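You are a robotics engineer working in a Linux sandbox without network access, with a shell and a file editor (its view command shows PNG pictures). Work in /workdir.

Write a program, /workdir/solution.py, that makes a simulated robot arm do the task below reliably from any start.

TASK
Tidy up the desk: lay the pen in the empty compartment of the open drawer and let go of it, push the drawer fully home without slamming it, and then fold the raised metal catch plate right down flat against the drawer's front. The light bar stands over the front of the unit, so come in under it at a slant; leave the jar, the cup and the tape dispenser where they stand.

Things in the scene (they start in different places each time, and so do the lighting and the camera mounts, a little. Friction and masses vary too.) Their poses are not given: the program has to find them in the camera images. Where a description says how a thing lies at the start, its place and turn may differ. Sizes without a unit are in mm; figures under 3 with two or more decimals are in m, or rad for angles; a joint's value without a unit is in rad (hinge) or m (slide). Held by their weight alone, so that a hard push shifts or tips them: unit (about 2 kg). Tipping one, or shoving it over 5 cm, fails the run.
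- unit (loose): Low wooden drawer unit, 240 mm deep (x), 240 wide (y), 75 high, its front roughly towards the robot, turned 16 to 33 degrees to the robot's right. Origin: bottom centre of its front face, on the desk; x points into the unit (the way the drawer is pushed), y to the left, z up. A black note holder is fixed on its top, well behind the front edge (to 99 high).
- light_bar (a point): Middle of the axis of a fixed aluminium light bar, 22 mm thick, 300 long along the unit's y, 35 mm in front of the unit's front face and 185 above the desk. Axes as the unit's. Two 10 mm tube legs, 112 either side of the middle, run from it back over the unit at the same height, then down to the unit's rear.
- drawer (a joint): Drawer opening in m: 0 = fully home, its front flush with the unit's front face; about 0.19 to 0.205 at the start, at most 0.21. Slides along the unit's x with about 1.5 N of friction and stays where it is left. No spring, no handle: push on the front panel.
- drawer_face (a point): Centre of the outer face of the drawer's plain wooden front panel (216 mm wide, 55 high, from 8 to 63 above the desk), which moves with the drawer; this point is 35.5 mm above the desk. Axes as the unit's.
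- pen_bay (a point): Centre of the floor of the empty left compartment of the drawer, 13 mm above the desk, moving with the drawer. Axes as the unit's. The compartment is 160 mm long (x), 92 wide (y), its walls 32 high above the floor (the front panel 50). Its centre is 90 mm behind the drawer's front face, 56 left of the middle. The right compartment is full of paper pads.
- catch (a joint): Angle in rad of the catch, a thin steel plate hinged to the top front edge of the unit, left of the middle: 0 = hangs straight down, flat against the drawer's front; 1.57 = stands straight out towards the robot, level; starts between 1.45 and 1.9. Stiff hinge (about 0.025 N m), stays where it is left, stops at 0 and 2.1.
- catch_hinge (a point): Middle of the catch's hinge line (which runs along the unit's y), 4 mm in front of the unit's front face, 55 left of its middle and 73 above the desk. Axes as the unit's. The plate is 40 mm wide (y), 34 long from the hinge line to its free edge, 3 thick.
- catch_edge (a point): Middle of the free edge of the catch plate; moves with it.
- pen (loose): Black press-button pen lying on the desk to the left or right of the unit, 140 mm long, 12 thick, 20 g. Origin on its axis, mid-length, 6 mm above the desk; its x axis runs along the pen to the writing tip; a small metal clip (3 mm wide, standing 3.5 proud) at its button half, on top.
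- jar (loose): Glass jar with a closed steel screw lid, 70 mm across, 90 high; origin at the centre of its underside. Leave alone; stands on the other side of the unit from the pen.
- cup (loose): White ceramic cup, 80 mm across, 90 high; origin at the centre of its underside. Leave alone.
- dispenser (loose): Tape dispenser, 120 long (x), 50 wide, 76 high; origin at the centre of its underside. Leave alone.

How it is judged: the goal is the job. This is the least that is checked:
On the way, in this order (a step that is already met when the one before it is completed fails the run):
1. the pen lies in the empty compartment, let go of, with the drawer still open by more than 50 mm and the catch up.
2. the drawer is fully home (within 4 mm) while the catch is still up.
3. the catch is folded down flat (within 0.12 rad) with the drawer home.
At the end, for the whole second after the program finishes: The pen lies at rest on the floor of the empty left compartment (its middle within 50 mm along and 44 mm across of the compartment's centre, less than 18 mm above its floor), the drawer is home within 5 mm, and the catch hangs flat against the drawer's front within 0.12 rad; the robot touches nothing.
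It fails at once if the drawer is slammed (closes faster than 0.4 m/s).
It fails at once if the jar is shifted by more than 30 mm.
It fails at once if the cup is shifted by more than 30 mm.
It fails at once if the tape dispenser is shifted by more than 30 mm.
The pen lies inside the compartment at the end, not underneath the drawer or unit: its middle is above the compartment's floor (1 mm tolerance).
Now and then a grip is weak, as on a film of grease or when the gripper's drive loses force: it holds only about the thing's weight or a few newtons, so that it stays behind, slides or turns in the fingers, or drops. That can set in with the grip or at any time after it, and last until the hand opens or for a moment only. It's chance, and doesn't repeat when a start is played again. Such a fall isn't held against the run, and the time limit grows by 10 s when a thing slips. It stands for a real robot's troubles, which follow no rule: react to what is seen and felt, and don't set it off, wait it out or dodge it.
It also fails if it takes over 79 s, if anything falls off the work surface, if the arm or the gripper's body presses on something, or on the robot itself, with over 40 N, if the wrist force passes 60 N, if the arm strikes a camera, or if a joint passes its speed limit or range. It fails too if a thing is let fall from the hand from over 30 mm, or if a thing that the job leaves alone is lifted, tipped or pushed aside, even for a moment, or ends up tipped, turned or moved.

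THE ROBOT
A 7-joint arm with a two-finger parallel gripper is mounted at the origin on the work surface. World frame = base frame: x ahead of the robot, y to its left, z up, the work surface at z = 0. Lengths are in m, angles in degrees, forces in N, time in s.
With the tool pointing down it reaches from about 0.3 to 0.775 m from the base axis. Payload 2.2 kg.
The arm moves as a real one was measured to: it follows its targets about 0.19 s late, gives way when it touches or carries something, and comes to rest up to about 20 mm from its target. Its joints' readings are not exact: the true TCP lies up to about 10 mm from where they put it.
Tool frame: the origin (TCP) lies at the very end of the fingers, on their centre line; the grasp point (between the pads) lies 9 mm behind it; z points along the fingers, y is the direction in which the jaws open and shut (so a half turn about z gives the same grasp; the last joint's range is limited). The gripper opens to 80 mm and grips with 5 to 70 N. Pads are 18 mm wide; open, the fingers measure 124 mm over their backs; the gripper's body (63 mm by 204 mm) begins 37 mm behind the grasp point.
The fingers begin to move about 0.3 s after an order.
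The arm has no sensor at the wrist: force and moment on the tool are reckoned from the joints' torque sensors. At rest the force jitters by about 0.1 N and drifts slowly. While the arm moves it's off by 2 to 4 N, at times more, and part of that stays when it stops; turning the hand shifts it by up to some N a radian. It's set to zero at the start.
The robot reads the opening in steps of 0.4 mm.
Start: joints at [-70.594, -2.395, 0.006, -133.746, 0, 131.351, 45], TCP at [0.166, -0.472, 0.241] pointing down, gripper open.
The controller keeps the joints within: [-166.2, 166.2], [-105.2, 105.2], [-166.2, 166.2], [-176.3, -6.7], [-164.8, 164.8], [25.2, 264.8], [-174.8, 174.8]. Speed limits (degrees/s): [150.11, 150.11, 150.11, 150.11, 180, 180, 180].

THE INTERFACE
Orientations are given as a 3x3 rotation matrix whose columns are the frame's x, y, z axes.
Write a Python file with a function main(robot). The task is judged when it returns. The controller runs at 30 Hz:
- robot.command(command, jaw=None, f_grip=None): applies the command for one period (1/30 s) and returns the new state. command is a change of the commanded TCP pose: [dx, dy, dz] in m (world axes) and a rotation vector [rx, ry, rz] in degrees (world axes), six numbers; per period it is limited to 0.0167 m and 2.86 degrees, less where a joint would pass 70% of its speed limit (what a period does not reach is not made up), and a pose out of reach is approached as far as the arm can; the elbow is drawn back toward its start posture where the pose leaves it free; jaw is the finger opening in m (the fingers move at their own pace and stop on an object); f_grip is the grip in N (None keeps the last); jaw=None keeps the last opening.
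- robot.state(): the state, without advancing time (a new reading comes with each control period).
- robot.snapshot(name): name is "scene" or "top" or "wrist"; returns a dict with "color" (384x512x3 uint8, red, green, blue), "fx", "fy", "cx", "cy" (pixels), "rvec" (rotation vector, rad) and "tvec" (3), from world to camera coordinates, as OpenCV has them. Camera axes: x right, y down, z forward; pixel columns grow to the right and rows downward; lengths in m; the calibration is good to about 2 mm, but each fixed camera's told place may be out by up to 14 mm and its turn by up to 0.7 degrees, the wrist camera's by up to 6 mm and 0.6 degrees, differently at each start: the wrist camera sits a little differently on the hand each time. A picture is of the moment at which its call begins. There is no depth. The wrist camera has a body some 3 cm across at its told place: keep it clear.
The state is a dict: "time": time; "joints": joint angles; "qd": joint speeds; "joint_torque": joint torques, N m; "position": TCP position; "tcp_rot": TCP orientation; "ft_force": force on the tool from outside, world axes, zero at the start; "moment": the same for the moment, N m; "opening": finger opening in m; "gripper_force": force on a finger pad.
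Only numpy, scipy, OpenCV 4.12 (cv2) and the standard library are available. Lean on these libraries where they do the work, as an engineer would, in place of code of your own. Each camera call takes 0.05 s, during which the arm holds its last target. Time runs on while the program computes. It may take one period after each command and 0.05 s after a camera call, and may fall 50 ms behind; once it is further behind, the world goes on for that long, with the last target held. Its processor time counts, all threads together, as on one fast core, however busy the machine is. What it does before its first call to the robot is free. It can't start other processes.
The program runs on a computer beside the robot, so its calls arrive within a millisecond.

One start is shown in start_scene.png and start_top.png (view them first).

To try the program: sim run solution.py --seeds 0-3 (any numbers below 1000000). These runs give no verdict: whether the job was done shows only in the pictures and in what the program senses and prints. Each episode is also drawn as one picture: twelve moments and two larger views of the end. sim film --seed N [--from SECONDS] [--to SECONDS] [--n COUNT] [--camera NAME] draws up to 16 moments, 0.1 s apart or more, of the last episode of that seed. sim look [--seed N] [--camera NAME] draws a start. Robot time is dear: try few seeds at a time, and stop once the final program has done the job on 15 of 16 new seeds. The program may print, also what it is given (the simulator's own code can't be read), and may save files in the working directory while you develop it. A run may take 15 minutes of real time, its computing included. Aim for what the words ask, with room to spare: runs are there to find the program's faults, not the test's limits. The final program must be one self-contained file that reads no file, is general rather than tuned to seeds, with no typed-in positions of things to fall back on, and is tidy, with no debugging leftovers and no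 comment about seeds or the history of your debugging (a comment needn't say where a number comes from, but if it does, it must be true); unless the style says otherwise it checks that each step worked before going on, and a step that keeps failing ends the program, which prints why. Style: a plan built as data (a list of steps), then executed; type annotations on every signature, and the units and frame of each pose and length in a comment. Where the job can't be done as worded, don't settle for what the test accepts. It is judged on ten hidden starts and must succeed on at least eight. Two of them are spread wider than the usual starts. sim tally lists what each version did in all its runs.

```bash
cd /workdir; ls -la; sim --help; nproc; python3 -V
```

View /workdir/start_scene.png

View /workdir/start_top.png

```text
total 500
drwxr-xr-x  3 agent agent   4096 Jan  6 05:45 .
drwxr-xr-x 23 root  root    4096 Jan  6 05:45 ..
drwxr-xr-x  2 agent agent   4096 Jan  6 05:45 pics
-rw-r--r--  1 agent agent 258136 Jan  1  1970 start_scene.png
-rw-r--r--  1 agent agent 234049 Jan  1  1970 start_top.png
usage: sim [-h] {run,look,film,tally} ...

positional arguments:
  {run,look,film,tally}

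options:
  -h, --help            show this help message and exit
4
Python 3.13.15
```

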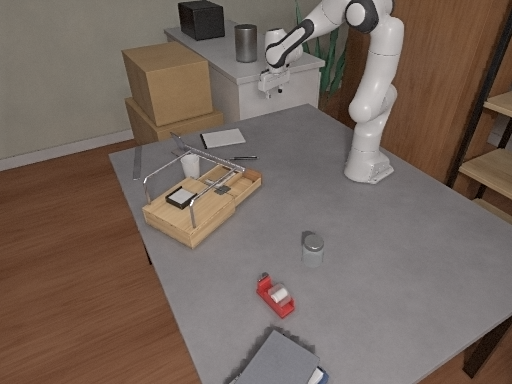

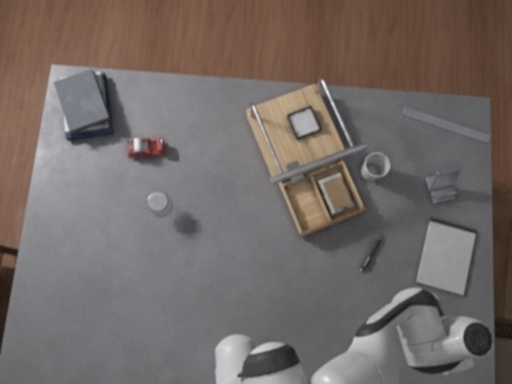

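```bash
cd /workdir; for c in run look film tally; do sim $c --help; done; ls pics; sim tally; python3 -c "import cv2,scipy,numpy;print(cv2.__version__,scipy.__version__,numpy.__version__)"; pip list 2>/dev/null
```

```bash
cd /workdir; time sim look --seed 1; sim look --seed 1 --camera wrist;  ls pics
```

```text
usage: sim run [-h] [--seeds SEEDS] [--film] program

positional arguments:
  program

options:
  -h, --help     show this help message and exit
  --seeds SEEDS
  --film
usage: sim look [-h] [--seed SEED] [--camera CAMERA]

options:
  -h, --help       show this help message and exit
  --seed SEED
  --camera CAMERA
usage: sim film [-h] [--seed SEED] [--from START] [--to STOP] [--n N]
                [--camera CAMERA]

options:
  -h, --help       show this help message and exit
  --seed SEED
  --from START
  --to STOP
  --n N
  --camera CAMERA
usage: sim tally [-h] [program]

positional arguments:
  program

options:
  -h, --help  show this help message and exit
no runs yet
4.12.0 1.16.1 2.3.5
```

```text
picture: /workdir/pics/look_1.png
picture: /workdir/pics/look_2.png
look_1.png
look_2.png

real	0m2.473s
user	0m0.049s
sys	0m0.008s
```

View /workdir/pics/look_1.png

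View /workdir/pics/look_2.png

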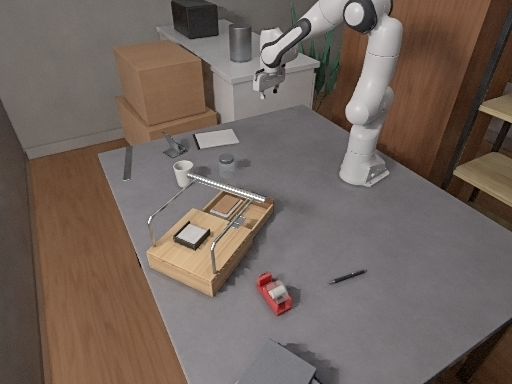

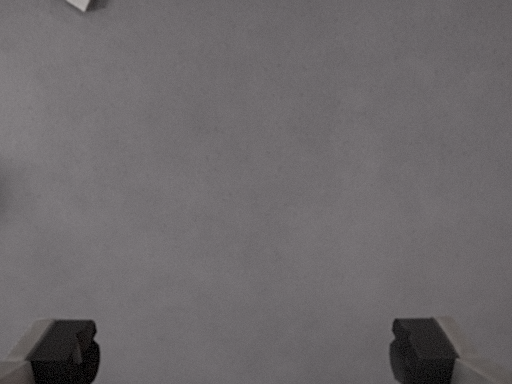

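```bash
cd /workdir; mkdir -p data dev; cat > dev/probe0.py <<'E'
import pickle, glob, numpy as np
def main(robot):
    d={'state':robot.state()}
    for n in ('scene','top','wrist'):
        d[n]=robot.snapshot(n)
    k=len(glob.glob('/workdir/data/p0_*.pkl'))
    import time
    pickle.dump(d,open('/workdir/data/p0_%d.pkl'%time.time_ns(),'wb'))
    np.set_printoptions(precision=4,suppress=True)
    print(d['state'])
    for n in ('scene','top','wrist'):
        print(n,{k:v for k,v in d[n].items() if k!='color'})
E
time sim run dev/probe0.py --seeds 0-1; ls data; sim tally
```

```text
seed 0: ran (1.45 s)
  peaks (forces smoothed over 0.04 s; joint_speed as a share of its limit): {'wrist_N': 0.05, 'joint_speed': 0.0}
  printed:
    {'time': 0.0, 'joints': array([ -70.5955,   -2.0482,    0.0084, -133.6965,   -0.    ,  131.3444,
             45.0028]), 'qd': array([-0.2041, -0.1318, -0.1715, -0.0428,  0.0996,  0.3541,  0.0308]), 'joint_torque': array([ -0.0213, -27.805 ,  -0.0218,  21.1036,   0.4636,   2.4066,
             0.0257]), 'position': array([ 0.1661, -0.4713,  0.2385]), 'tcp_rot': array([[ 0.3323, -0.9432, -0.0018],
           [-0.9432, -0.3323,  0.005 ],
           [-0.0053,  0.    , -1.    ]]), 'ft_force': array([0., 0., 0.]), 'moment': array([-0.0017, -0.0011, -0.0026]), 'gripper_force': 0.0, 'opening': 0.080503}
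    scene {'fx': 354.92654648883547, 'fy': 354.92654648883547, 'cx': 258.59733133346674, 'cy': 189.53093485139624, 'rvec': array([ 0.6492,  2.5464, -1.2463]), 'tvec': array([ 0.4222, -0.052 ,  1.5867])}
    top {'fx': 519.8471766050662, 'fy': 519.8471766050662, 'cx': 251.48244775381033, 'cy': 196.06863733259138, 'rvec': array([ 2.0811, -2.1371,  0.2249]), 'tvec': array([0.0077, 0.532 , 1.5547])}
    wrist {'fx': 409.0292978337642, 'fy': 409.0292978337642, 'cx': 252.7226122484732, 'cy': 186.86805284705167, 'rvec': array([-0.5111,  2.9889,  0.5476]), 'tvec': array([0.0006, 0.4208, 0.5132])}
seed 1: ran (1.45 s)
  peaks (forces smoothed over 0.04 s; joint_speed as a share of its limit): {'wrist_N': 0.05, 'joint_speed': 0.0}
  printed:
    {'time': 0.0, 'joints': array([ -70.5938,   -2.0466,    0.0061, -133.6982,    0.0005,  131.3488,
             44.9994]), 'qd': array([-0.1745, -0.0567,  0.214 ,  0.132 ,  0.125 ,  0.2007,  0.0887]), 'joint_torque': array([ -0.0184, -27.7828,  -0.0112,  21.13  ,   0.4833,   2.4152,
             0.0253]), 'position': array([ 0.1661, -0.4713,  0.2385]), 'tcp_rot': array([[ 0.3324, -0.9432, -0.0018],
           [-0.9431, -0.3324,  0.005 ],
           [-0.0053, -0.    , -1.    ]]), 'ft_force': array([0., 0., 0.]), 'moment': array([ 0.0026, -0.0059,  0.0017]), 'gripper_force': 0.0, 'opening': 0.080503}
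    scene {'fx': 354.92654648883547, 'fy': 354.92654648883547, 'cx': 258.59733133346674, 'cy': 189.53093485139624, 'rvec': array([ 0.6666,  2.5377, -1.2553]), 'tvec': array([ 0.43  , -0.0754,  1.5502])}
    top {'fx': 519.8471766050662, 'fy': 519.8471766050662, 'cx': 251.48244775381033, 'cy': 196.06863733259138, 'rvec': array([ 2.0627, -2.1385,  0.219 ]), 'tvec': array([0.0418, 0.5172, 1.5715])}
    wrist {'fx': 409.0292978337642, 'fy': 409.0292978337642, 'cx': 252.7226122484732, 'cy': 186.86805284705167, 'rvec': array([-0.5111,  2.9889,  0.5476]), 'tvec': array([0.0006, 0.4208, 0.5131])}
2 run
p0_1799214335953241550.pkl
p0_1799214336588388324.pkl
version 1, dev/probe0.py: 2 runs, on seeds 0-1; peak wrist force 0 N, highest fall 0 mm, largest shift of a thing to be left alone 0 mm
The program as it stands hasn't run.

real	0m3.069s
user	0m0.047s
sys	0m0.004s
```

```bash
cd /workdir; cat > dev/show0.py <<'E'
import pickle,glob,cv2,numpy as np
np.set_printoptions(precision=4,suppress=True)
for i,f in enumerate(sorted(glob.glob('data/p0_*'))):
    d=pickle.load(open(f,'rb'))
    s=d['state']
    for n in ('scene','top','wrist'):
        c=d[n];R=cv2.Rodrigues(c['rvec'])[0];C=-R.T@c['tvec']
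        print(n,C)
        if n=='wrist':
            print('in tool',s['tcp_rot'].T@(C-s['position']));print(s['tcp_rot'].T@R.T)
    cv2.imwrite(f'pics/top{i}.png',cv2.resize(d['top']['color'][:,:,::-1],None,fx=2.5,fy=2.5,interpolation=cv2.INTER_CUBIC))
    cv2.imwrite(f'pics/scene{i}.png',cv2.resize(d['scene']['color'][120:330,80:400,::-1],None,fx=4,fy=4,interpolation=cv2.INTER_CUBIC))
E
python3 dev/show0.py
for s in 2 3 4 5 6 7 8 9 10 11 12 13; do sim look --seed $s --camera top; done; ls pics
```

```text
scene [1.0109 0.897  0.8759]
top [0.1648 0.0116 1.6467]
wrist [ 0.1916 -0.5426  0.3307]
in tool [ 0.0751 -0.0004 -0.0926]
[[-0.0002 -0.9369 -0.3495]
 [ 1.      0.     -0.0005]
 [ 0.0005 -0.3495  0.9369]]
scene [1.0046 0.9161 0.922 ]
top [ 0.1922 -0.002   1.632 ]
wrist [ 0.1916 -0.5426  0.3307]
in tool [ 0.0752 -0.0004 -0.0925]
[[-0.0001 -0.9369 -0.3495]
 [ 1.      0.     -0.0005]
 [ 0.0005 -0.3495  0.9369]]
picture: /workdir/pics/look_3.png
picture: /workdir/pics/look_4.png
picture: /workdir/pics/look_5.png
picture: /workdir/pics/look_6.png
picture: /workdir/pics/look_7.png
picture: /workdir/pics/look_8.png
picture: /workdir/pics/look_9.png
picture: /workdir/pics/look_10.png
picture: /workdir/pics/look_11.png
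picture: /workdir/pics/look_12.png
picture: /workdir/pics/look_13.png
picture: /workdir/pics/look_14.png
look_1.png
look_10.png
look_11.png
look_12.png
look_13.png
look_14.png
look_2.png
look_3.png
look_4.png
look_5.png
look_6.png
look_7.png
look_8.png
look_9.png
scene0.png
scene1.png
top0.png
top1.png
```

```bash
cd /workdir; python3 -c "
import cv2,numpy as np
im=[cv2.imread(f'pics/look_{i}.png') for i in range(3,15)]
print(im[0].shape)
cv2.imwrite('pics/m.png',np.vstack([np.hstack(im[i*3:i*3+3]) for i in range(4)]))"
```

View /workdir/pics/m.png

View /workdir/pics/scene1.png

View /workdir/pics/top1.png

```text
(384, 512, 3)
```

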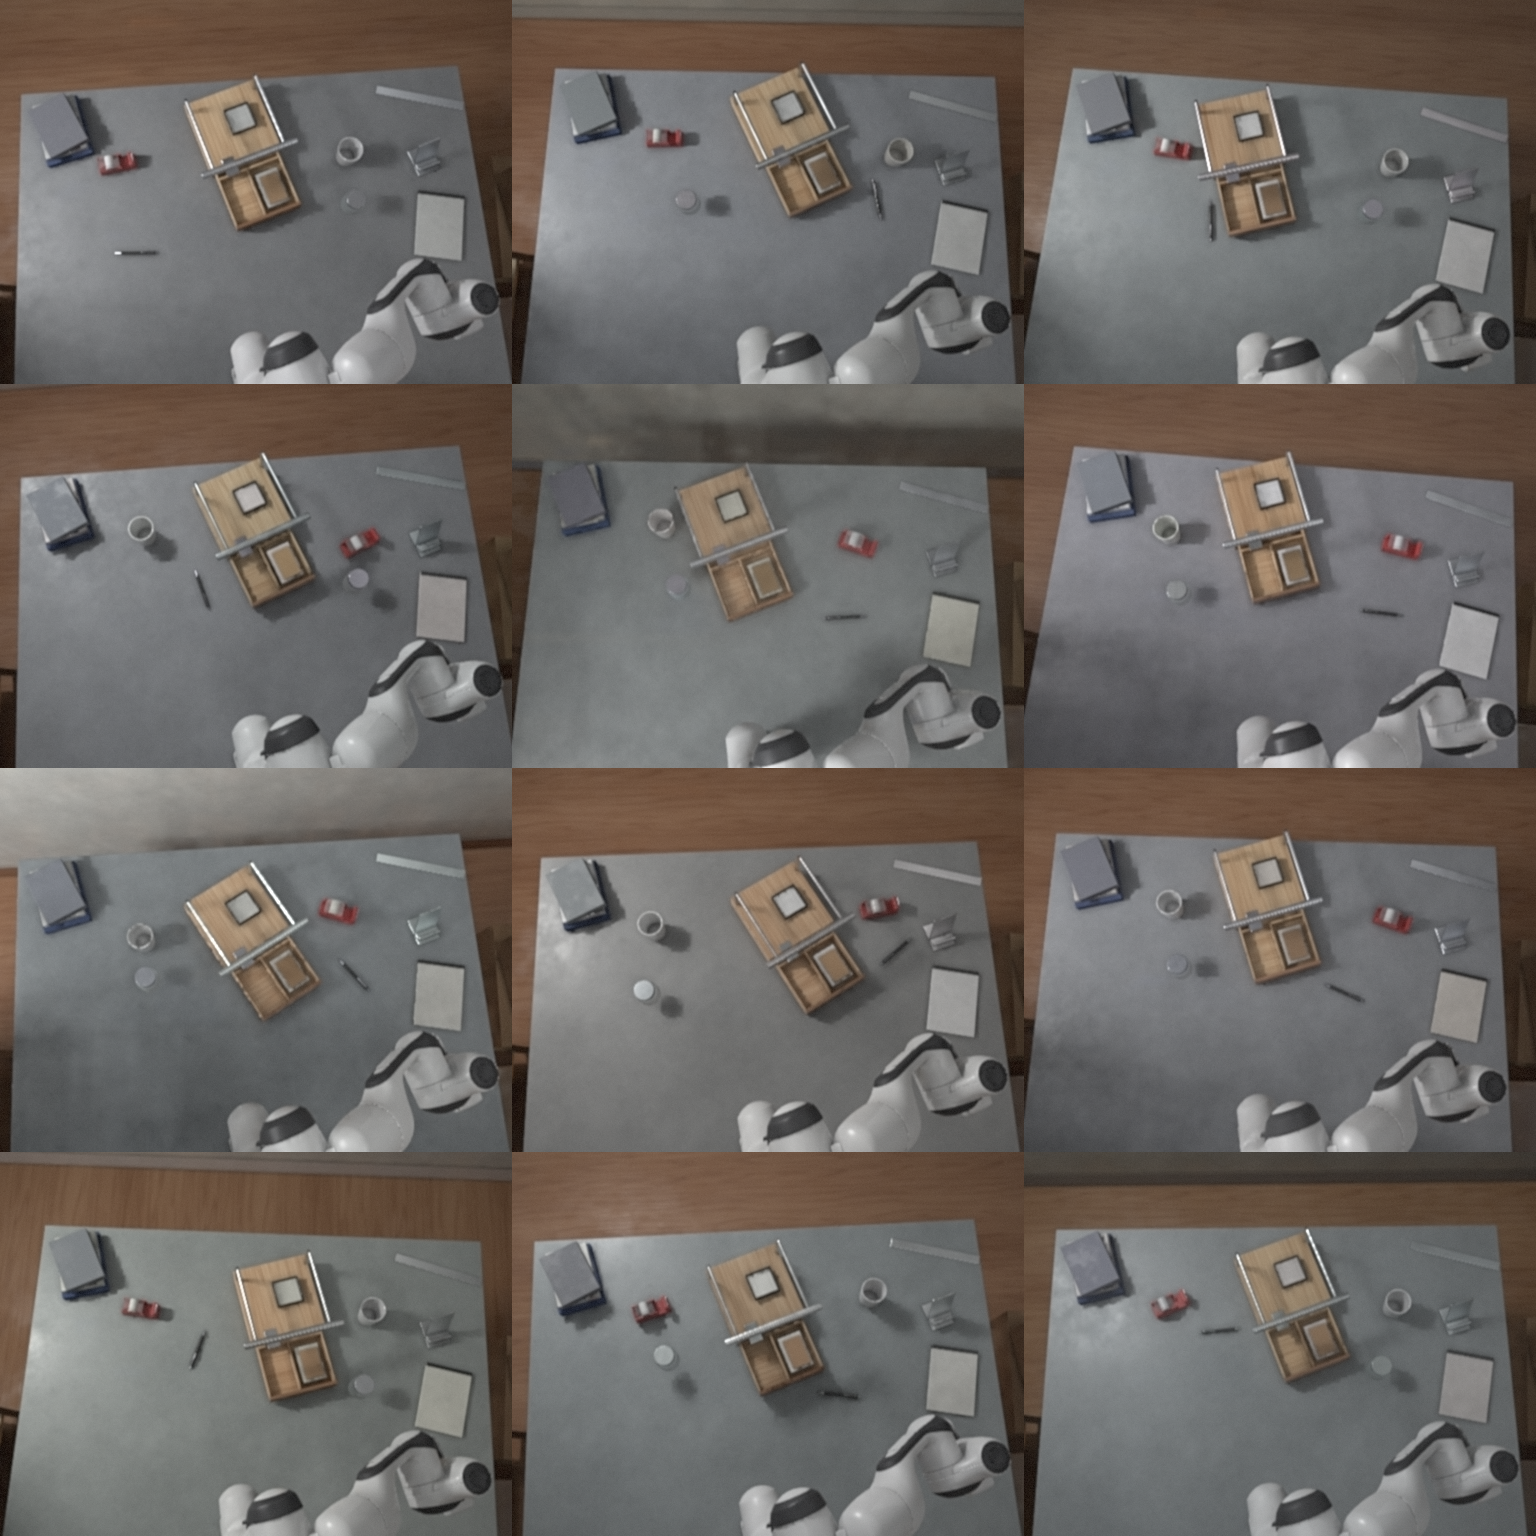

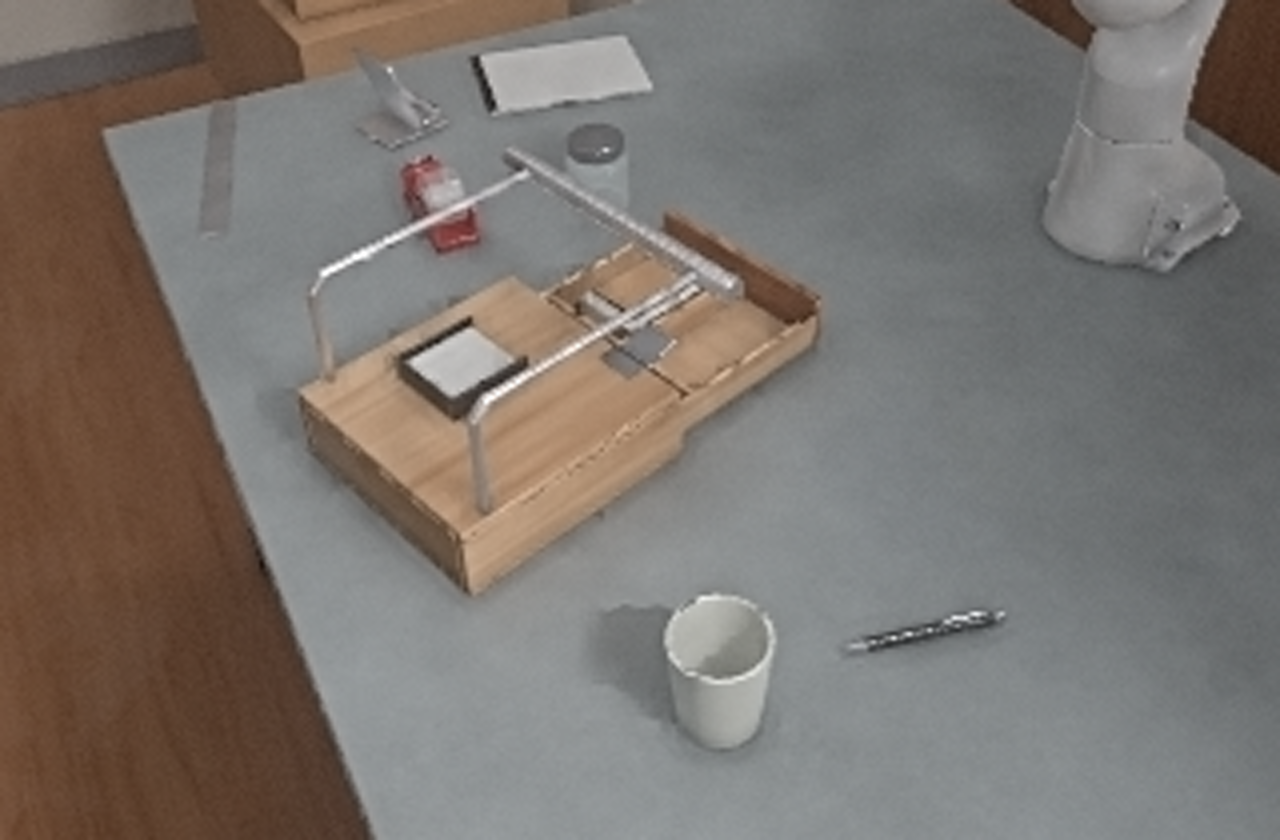

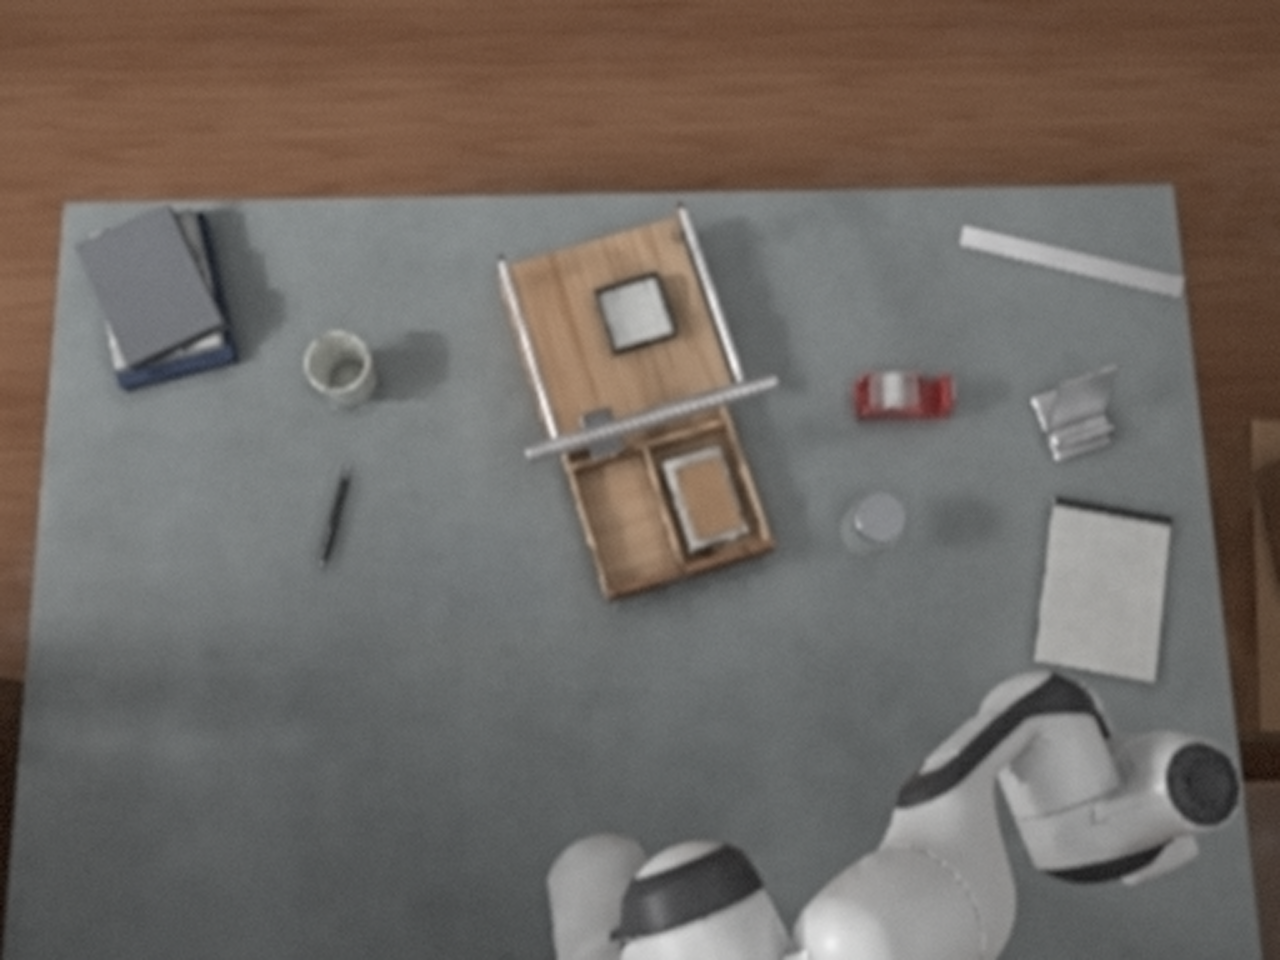

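```bash
cd /workdir; cat > dev/kin.py <<'E'
import numpy as np
from scipy.spatial.transform import Rotation as Rot
DH=[(0,.333,0),(0,0,-90),(0,.316,90),(.0825,0,90),(-.0825,.384,-90),(0,0,90),(.088,0,90)]
Q0=np.radians([-70.594,-2.395,0.006,-133.746,0,131.351,45])
LO=np.radians([-166.2,-105.2,-166.2,-176.3,-164.8,25.2,-174.8]);HI=np.radians([166.2,105.2,166.2,-6.7,164.8,264.8,174.8])
def fk(q):
    T=np.eye(4);out=[]
    for (a,d,al),t in zip(DH,q):
        al=np.radians(al);ca,sa,c,s=np.cos(al),np.sin(al),np.cos(t),np.sin(t)
        T=T@np.array([[c,-s,0,a],[s*ca,c*ca,-sa,-d*sa],[s*sa,c*sa,ca,d*ca],[0,0,0,1]]);out.append(T)
    E=np.eye(4);E[:3,:3]=Rot.from_euler('z',-45,degrees=True).as_matrix();E[2,3]=.107+.1124
    out.append(T@E);return out
def jac(F):
    p=F[-1][:3,3]
    return np.array([np.r_[np.cross(T[:3,2],p-T[:3,3]),T[:3,2]] for T in F[:7]]).T
def track(q,p,R,n=60,k=0.1,lim=False):
    F=fk(q);p0=F[-1][:3,3];R0=F[-1][:3,:3];rv=Rot.from_matrix(R@R0.T).as_rotvec()
    for i in range(1,n+16):
        s=min(1,i/n);F=fk(q);J=jac(F)
        e=np.r_[p0+s*(p-p0)-F[-1][:3,3],Rot.from_matrix(Rot.from_rotvec(s*rv).as_matrix()@R0@F[-1][:3,:3].T).as_rotvec()]
        Jp=J.T@np.linalg.inv(J@J.T+1e-5*np.eye(6))
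        q=q+Jp@e+k*(np.eye(7)-np.linalg.pinv(J)@J)@(Q0-q)
        if lim:q=np.clip(q,LO,HI)
    return q
def ori(yaw,tilt,roll):
    # yaw of approach, tilt from vertical (fingers point forward), roll about the tool axis; roll 0 = camera on far/upper side
    return (Rot.from_euler('z',yaw,degrees=True)*Rot.from_euler('y',-tilt,degrees=True)*Rot.from_euler('x',180,degrees=True)*Rot.from_euler('z',roll,degrees=True)).as_matrix()
SPH={4:[(0,.055,0,.055),(0,.08,0,.052),(0,0,-.22,.06),(0,.05,-.18,.05),(0,.085,-.11,.035),(0,.09,-.06,.04)],5:[(0,0,0,.052),(.088,.03,0,.052),(.088,-.01,0,.05),(.04,0,0,.052)],6:[(0,0,.06,.045),(0,0,.085,.044),(.04,.04,.085,.025),(.055,.055,.085,.02)]}
def spheres(F):
    return np.array([np.r_[(F[i]@np.r_[s[:3],1])[:3],s[3]] for i in SPH for s in SPH[i]])
if __name__=='__main__':
    np.set_printoptions(precision=3,suppress=True,linewidth=150)
    print(fk(np.radians([ -70.5955,-2.0482,0.0084,-133.6965,0,131.3444,45.0028]))[-1])
    for (ux,uy,yaw) in [(.62,0,25),(.58,-.08,33),(.66,.08,16)]:
      U=np.eye(4);U[:3,:3]=Rot.from_euler('z',yaw,degrees=True).as_matrix();U[:3,3]=ux,uy,0
      print('unit',ux,uy,yaw)
      for roll,tilt,az in [(0,50,0),(0,60,0),(0,70,0),(0,80,0),(180,0,0),(180,30,0),(180,45,0),(180,45,-15),(-180,45,0),(-180,45,15)]:
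        q=track(Q0,np.array([.45,0,.25]),ori(0,0,0))
        q=track(q,np.array([.45,0,.25]),ori(0,0,-roll/2))
        q=track(q,np.array([.45,0,.25]),ori(0,0,-roll*.9))
        res=[]
        for x,z in [(-.22,.04),(-.028,.095),(-.025,.065),(-.008,.05),(0,.03)]:
            q=track(q,(U@[x,.055,z,1])[:3],ori(yaw+az,tilt,roll),n=30)
            F=fk(q);S=spheres(F);T=np.linalg.inv(U)@F[-1]
            cam=(T@[.075,0,-.0925,1])[:3]
            Su=(np.linalg.inv(U)@np.c_[S[:,:3],np.ones(len(S))].T).T
            res.append('t%3d b%3d c%3d q7 %4d'%(1e3*(S[:,2]-S[:,3]).min(),1e3*(np.hypot(Su[:,0]+.035,Su[:,2]-.185)-S[:,3]-.011).min(),1e3*(np.hypot(cam[0]+.035,cam[2]-.185)-.026),np.degrees(q[6])))
        print(roll,tilt,az,' | '.join(res),np.degrees(q).round())
E
python3 dev/kin.py
```

View /workdir/pics/scene0.png

```text
[[ 0.332 -0.943 -0.002  0.166]
 [-0.943 -0.332  0.005 -0.471]
 [-0.005  0.    -1.     0.238]
 [ 0.     0.     0.     1.   ]]
unit 0.62 0 25
0 50 0 t 82 b234 c183 q7 -128 | t137 b 41 c  5 q7 -109 | t107 b 43 c-12 q7 -110 | t 92 b 35 c -7 q7 -109 | t 72 b 27 c 14 q7 -108 [  15.   35.  -12. -122.  142.  148. -109.]
0 60 0 t 63 b256 c204 q7 -134 | t118 b 56 c 15 q7 -120 | t 88 b 63 c  7 q7 -121 | t 73 b 57 c  2 q7 -121 | t 53 b 47 c 18 q7 -121 [   4.   34.   -3. -126.  148.  137. -121.]
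0 70 0 t 41 b271 c223 q7 -140 | t 96 b 72 c 29 q7 -127 | t 66 b 82 c 28 q7 -129 | t 51 b 78 c 21 q7 -129 | t 31 b 73 c 33 q7 -129 [  -7.   37.    5. -128.  149.  124. -130.]
0 80 0 t 19 b284 c242 q7 -146 | t 74 b 86 c 45 q7 -133 | t 44 b100 c 48 q7 -134 | t 29 b 98 c 42 q7 -135 | t  9 b102 c 52 q7 -135 [ -17.   42.   12. -129.  146.  112. -136.]
180 0 0 t130 b129 c239 q7 -125 | t185 b-10 c 42 q7 -126 | t155 b-37 c 44 q7 -125 | t140 b-27 c 38 q7 -124 | t120 b-20 c 48 q7 -124 [ -38.   47.   43. -112.  -49.  139. -124.]
180 30 0 t112 b156 c287 q7 -284 | t166 b 11 c 89 q7 -142 | t137 b  2 c101 q7  -70 | t122 b-10 c 99 q7  -68 | t102 b -8 c109 q7  -65 [ -26.   44.   18. -112. -108.  187.  -66.]
180 45 0 t 91 b216 c305 q7 -302 | t146 b 33 c109 q7 -272 | t116 b 33 c126 q7 -266 | t101 b 23 c126 q7 -258 | t 81 b 19 c139 q7 -253 [  61.   55.  -55. -126.  138.  132. -253.]
180 45 -15 t 91 b226 c301 q7 -185 | t146 b 29 c106 q7 -173 | t116 b 30 c123 q7 -173 | t101 b 21 c124 q7 -173 | t 81 b 27 c137 q7 -173 [ 152.  -51. -146. -132.   13.  223. -173.]
-180 45 0 t 91 b218 c305 q7   49 | t146 b 33 c109 q7   67 | t116 b 33 c126 q7   63 | t101 b 23 c126 q7   62 | t 81 b 20 c139 q7   61 [  -7.   35.   12. -117.  141.  163.   61.]
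-180 45 15 t 91 b199 c301 q7   56 | t146 b 29 c106 q7   79 | t116 b 30 c123 q7   73 | t101 b 21 c124 q7   72 | t 81 b 17 c137 q7   69 [ -23.   38.   26. -118.  113.  164.   70.]
unit 0.58 -0.08 33
0 50 0 t 82 b232 c183 q7 -122 | t137 b 41 c  5 q7 -107 | t107 b 43 c-12 q7 -111 | t 92 b 35 c -7 q7 -112 | t 72 b 27 c 14 q7 -114 [ -15.   30.    6. -129.  121.  146. -114.]
0 60 0 t 63 b256 c204 q7 -127 | t118 b 56 c 15 q7 -116 | t 88 b 63 c  7 q7 -119 | t 73 b 57 c  2 q7 -120 | t 53 b 47 c 18 q7 -122 [ -22.   32.    9. -131.  124.  134. -122.]
0 70 0 t 41 b271 c223 q7 -131 | t 96 b 72 c 29 q7 -122 | t 66 b 82 c 28 q7 -126 | t 51 b 78 c 21 q7 -127 | t 31 b 73 c 33 q7 -128 [ -30.   36.   13. -132.  123.  124. -129.]
0 80 0 t 19 b284 c242 q7 -135 | t 74 b 86 c 45 q7 -128 | t 44 b100 c 48 q7 -131 | t 29 b 98 c 42 q7 -132 | t  9 b102 c 52 q7 -133 [ -39.   42.   18. -131.  120.  114. -134.]
180 0 0 t130 b129 c239 q7 -150 | t185 b-10 c 42 q7 -141 | t155 b-37 c 44 q7 -139 | t140 b-27 c 38 q7 -138 | t120 b-20 c 48 q7 -136 [ -51.   43.   45. -122.  -53.  143. -137.]
180 30 0 t112 b156 c287 q7 -285 | t167 b 10 c 88 q7 -133 | t137 b  2 c101 q7 -126 | t122 b-10 c 99 q7 -122 | t102 b -8 c109 q7 -117 [ -55.   46.   35. -127.  -83.  183. -118.]
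180 45 0 t 91 b215 c305 q7 -298 | t146 b 33 c109 q7 -280 | t116 b 33 c126 q7 -284 | t101 b 23 c126 q7 -284 | t 81 b 21 c139 q7 -284 [   3.   30.  -10. -129.  119.  145. -285.]
180 45 -15 t 91 b216 c301 q7 -300 | t146 b 29 c106 q7 -280 | t116 b 30 c123 q7 -276 | t101 b 21 c124 q7 -264 | t 81 b  7 c137 q7 -248 [  65.   63.  -63. -136.  143.  121. -249.]
-180 45 0 t 91 b215 c305 q7   60 | t146 b 33 c109 q7   76 | t116 b 33 c126 q7   69 | t101 b 23 c126 q7   67 | t 81 b 20 c139 q7   64 [ -30.   33.   23. -127.  117.  159.   65.]
-180 45 15 t 91 b200 c301 q7   65 | t146 b 29 c106 q7   84 | t116 b 30 c123 q7   79 | t101 b 21 c124 q7   78 | t 81 b 19 c137 q7   75 [ -42.   36.   34. -127.   87.  159.   76.]
unit 0.66 0.08 16
0 50 0 t 82 b236 c183 q7 -132 | t137 b 41 c  5 q7  -86 | t107 b 43 c-12 q7  -83 | t 92 b 35 c -7 q7  -81 | t 72 b 26 c 14 q7  -80 [  54.   52.  -41. -111.  153.  152.  -81.]
0 60 0 t 63 b256 c204 q7 -137 | t118 b 56 c 15 q7 -118 | t 88 b 63 c  7 q7 -115 | t 73 b 57 c  2 q7 -110 | t 53 b 46 c 18 q7 -109 [  38.   44.  -26. -114.  170.  144. -110.]
0 70 0 t 41 b271 c223 q7 -142 | t 96 b 72 c 29 q7 -132 | t 66 b 82 c 28 q7 -131 | t 51 b 78 c 21 q7 -130 | t 31 b 73 c 33 q7 -130 [  14.   41.   -4. -118.  174.  130. -130.]
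0 80 0 t 19 b284 c242 q7 -148 | t 74 b 86 c 45 q7 -138 | t 44 b100 c 48 q7 -138 | t 29 b 98 c 42 q7 -138 | t  9 b103 c 52 q7 -138 [   1.   44.    8. -121.  171.  116. -139.]
180 0 0 t130 b129 c239 q7 -101 | t185 b-10 c 42 q7 -113 | t155 b-37 c 44 q7 -112 | t140 b-27 c 38 q7 -113 | t120 b-20 c 48 q7 -113 [ -23.   53.   40.  -98.  -45.  134. -114.]
180 30 0 t112 b198 c287 q7 -122 | t167 b 10 c 88 q7  -73 | t137 b  2 c101 q7  -65 | t122 b-10 c 99 q7  -67 | t102 b -8 c109 q7  -65 [ -14.   46.   18. -107.  -91.  177.  -65.]
180 45 0 t 91 b229 c305 q7 -208 | t146 b 33 c109 q7 -212 | t116 b 33 c126 q7 -213 | t101 b 23 c126 q7 -213 | t 81 b 25 c139 q7 -213 [  81.   86.  -68. -116.  144.  133. -213.]
180 45 -15 t 91 b226 c301 q7   18 | t146 b 29 c106 q7   -9 | t116 b 30 c123 q7   -6 | t101 b 21 c124 q7   -7 | t 81 b 27 c137 q7   -6 [ -18.   46.   28. -109. -139.  157.   -7.]
-180 45 0 t 91 b224 c305 q7   38 | t146 b 33 c109 q7   69 | t116 b 33 c126 q7   66 | t101 b 23 c126 q7   69 | t 81 b 20 c139 q7   68 [  21.   42.   -8. -103.  159.  169.   69.]
-180 45 15 t 91 b200 c301 q7   45 | t146 b 29 c106 q7   74 | t116 b 30 c123 q7   70 | t101 b 21 c124 q7   70 | t 81 b 17 c137 q7   69 [   2.   42.   12. -105.  134.  168.   70.]
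```

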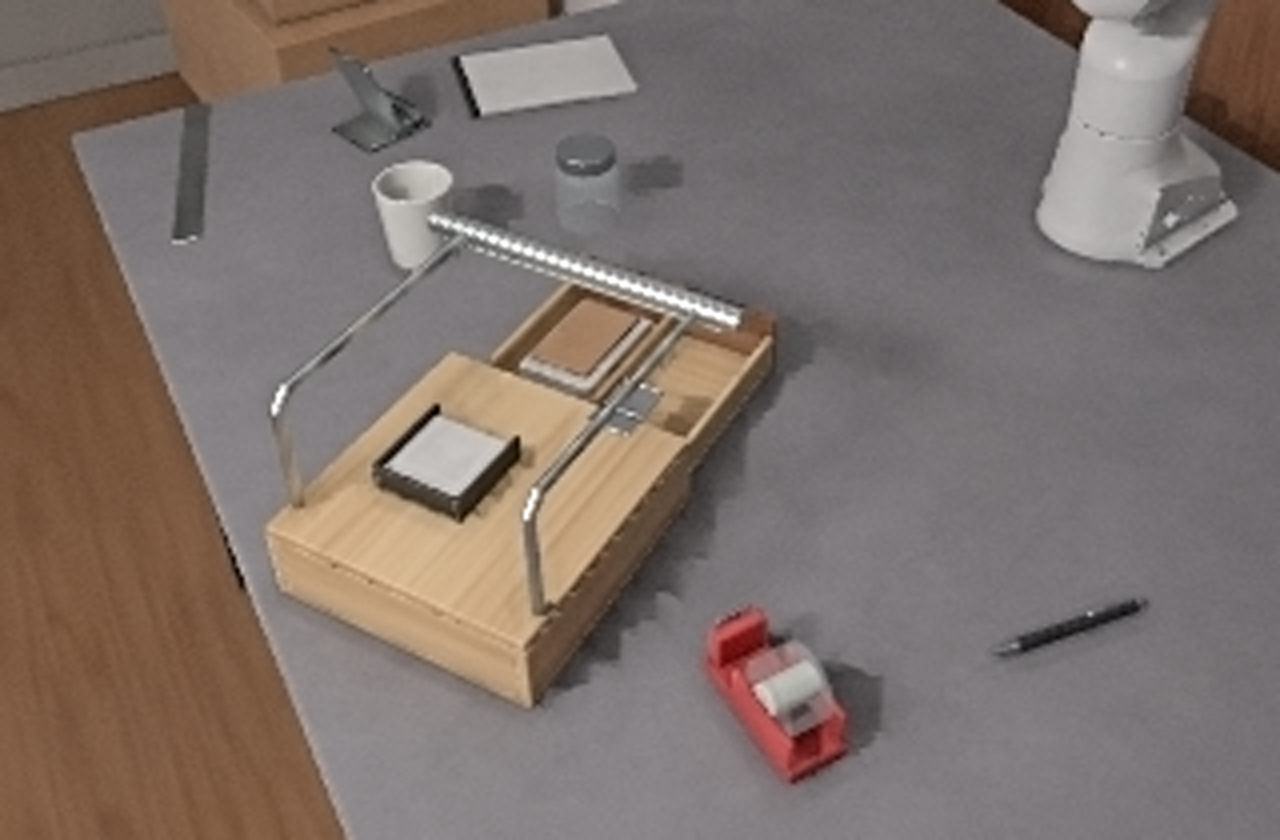

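```bash
cd /workdir; mkdir -p looks; for i in $(seq 3 14); do cp pics/look_$i.png looks/top_$((i-1)).png; done
for s in $(seq 14 61); do f=$(sim look --seed $s --camera top | awk '{print $2}'); mv $f looks/top_$s.png; done
python3 -c "
import cv2,numpy as np
im=[cv2.imread(f'looks/top_{i}.png')[60:290,90:450] for i in range(14,62)]
for k in range(2):
  cv2.imwrite(f'pics/m{k}.png',np.vstack([np.hstack(im[k*24+i*4:k*24+i*4+4]) for i in range(6)]))"
```

View /workdir/pics/m0.png

View /workdir/pics/m1.png

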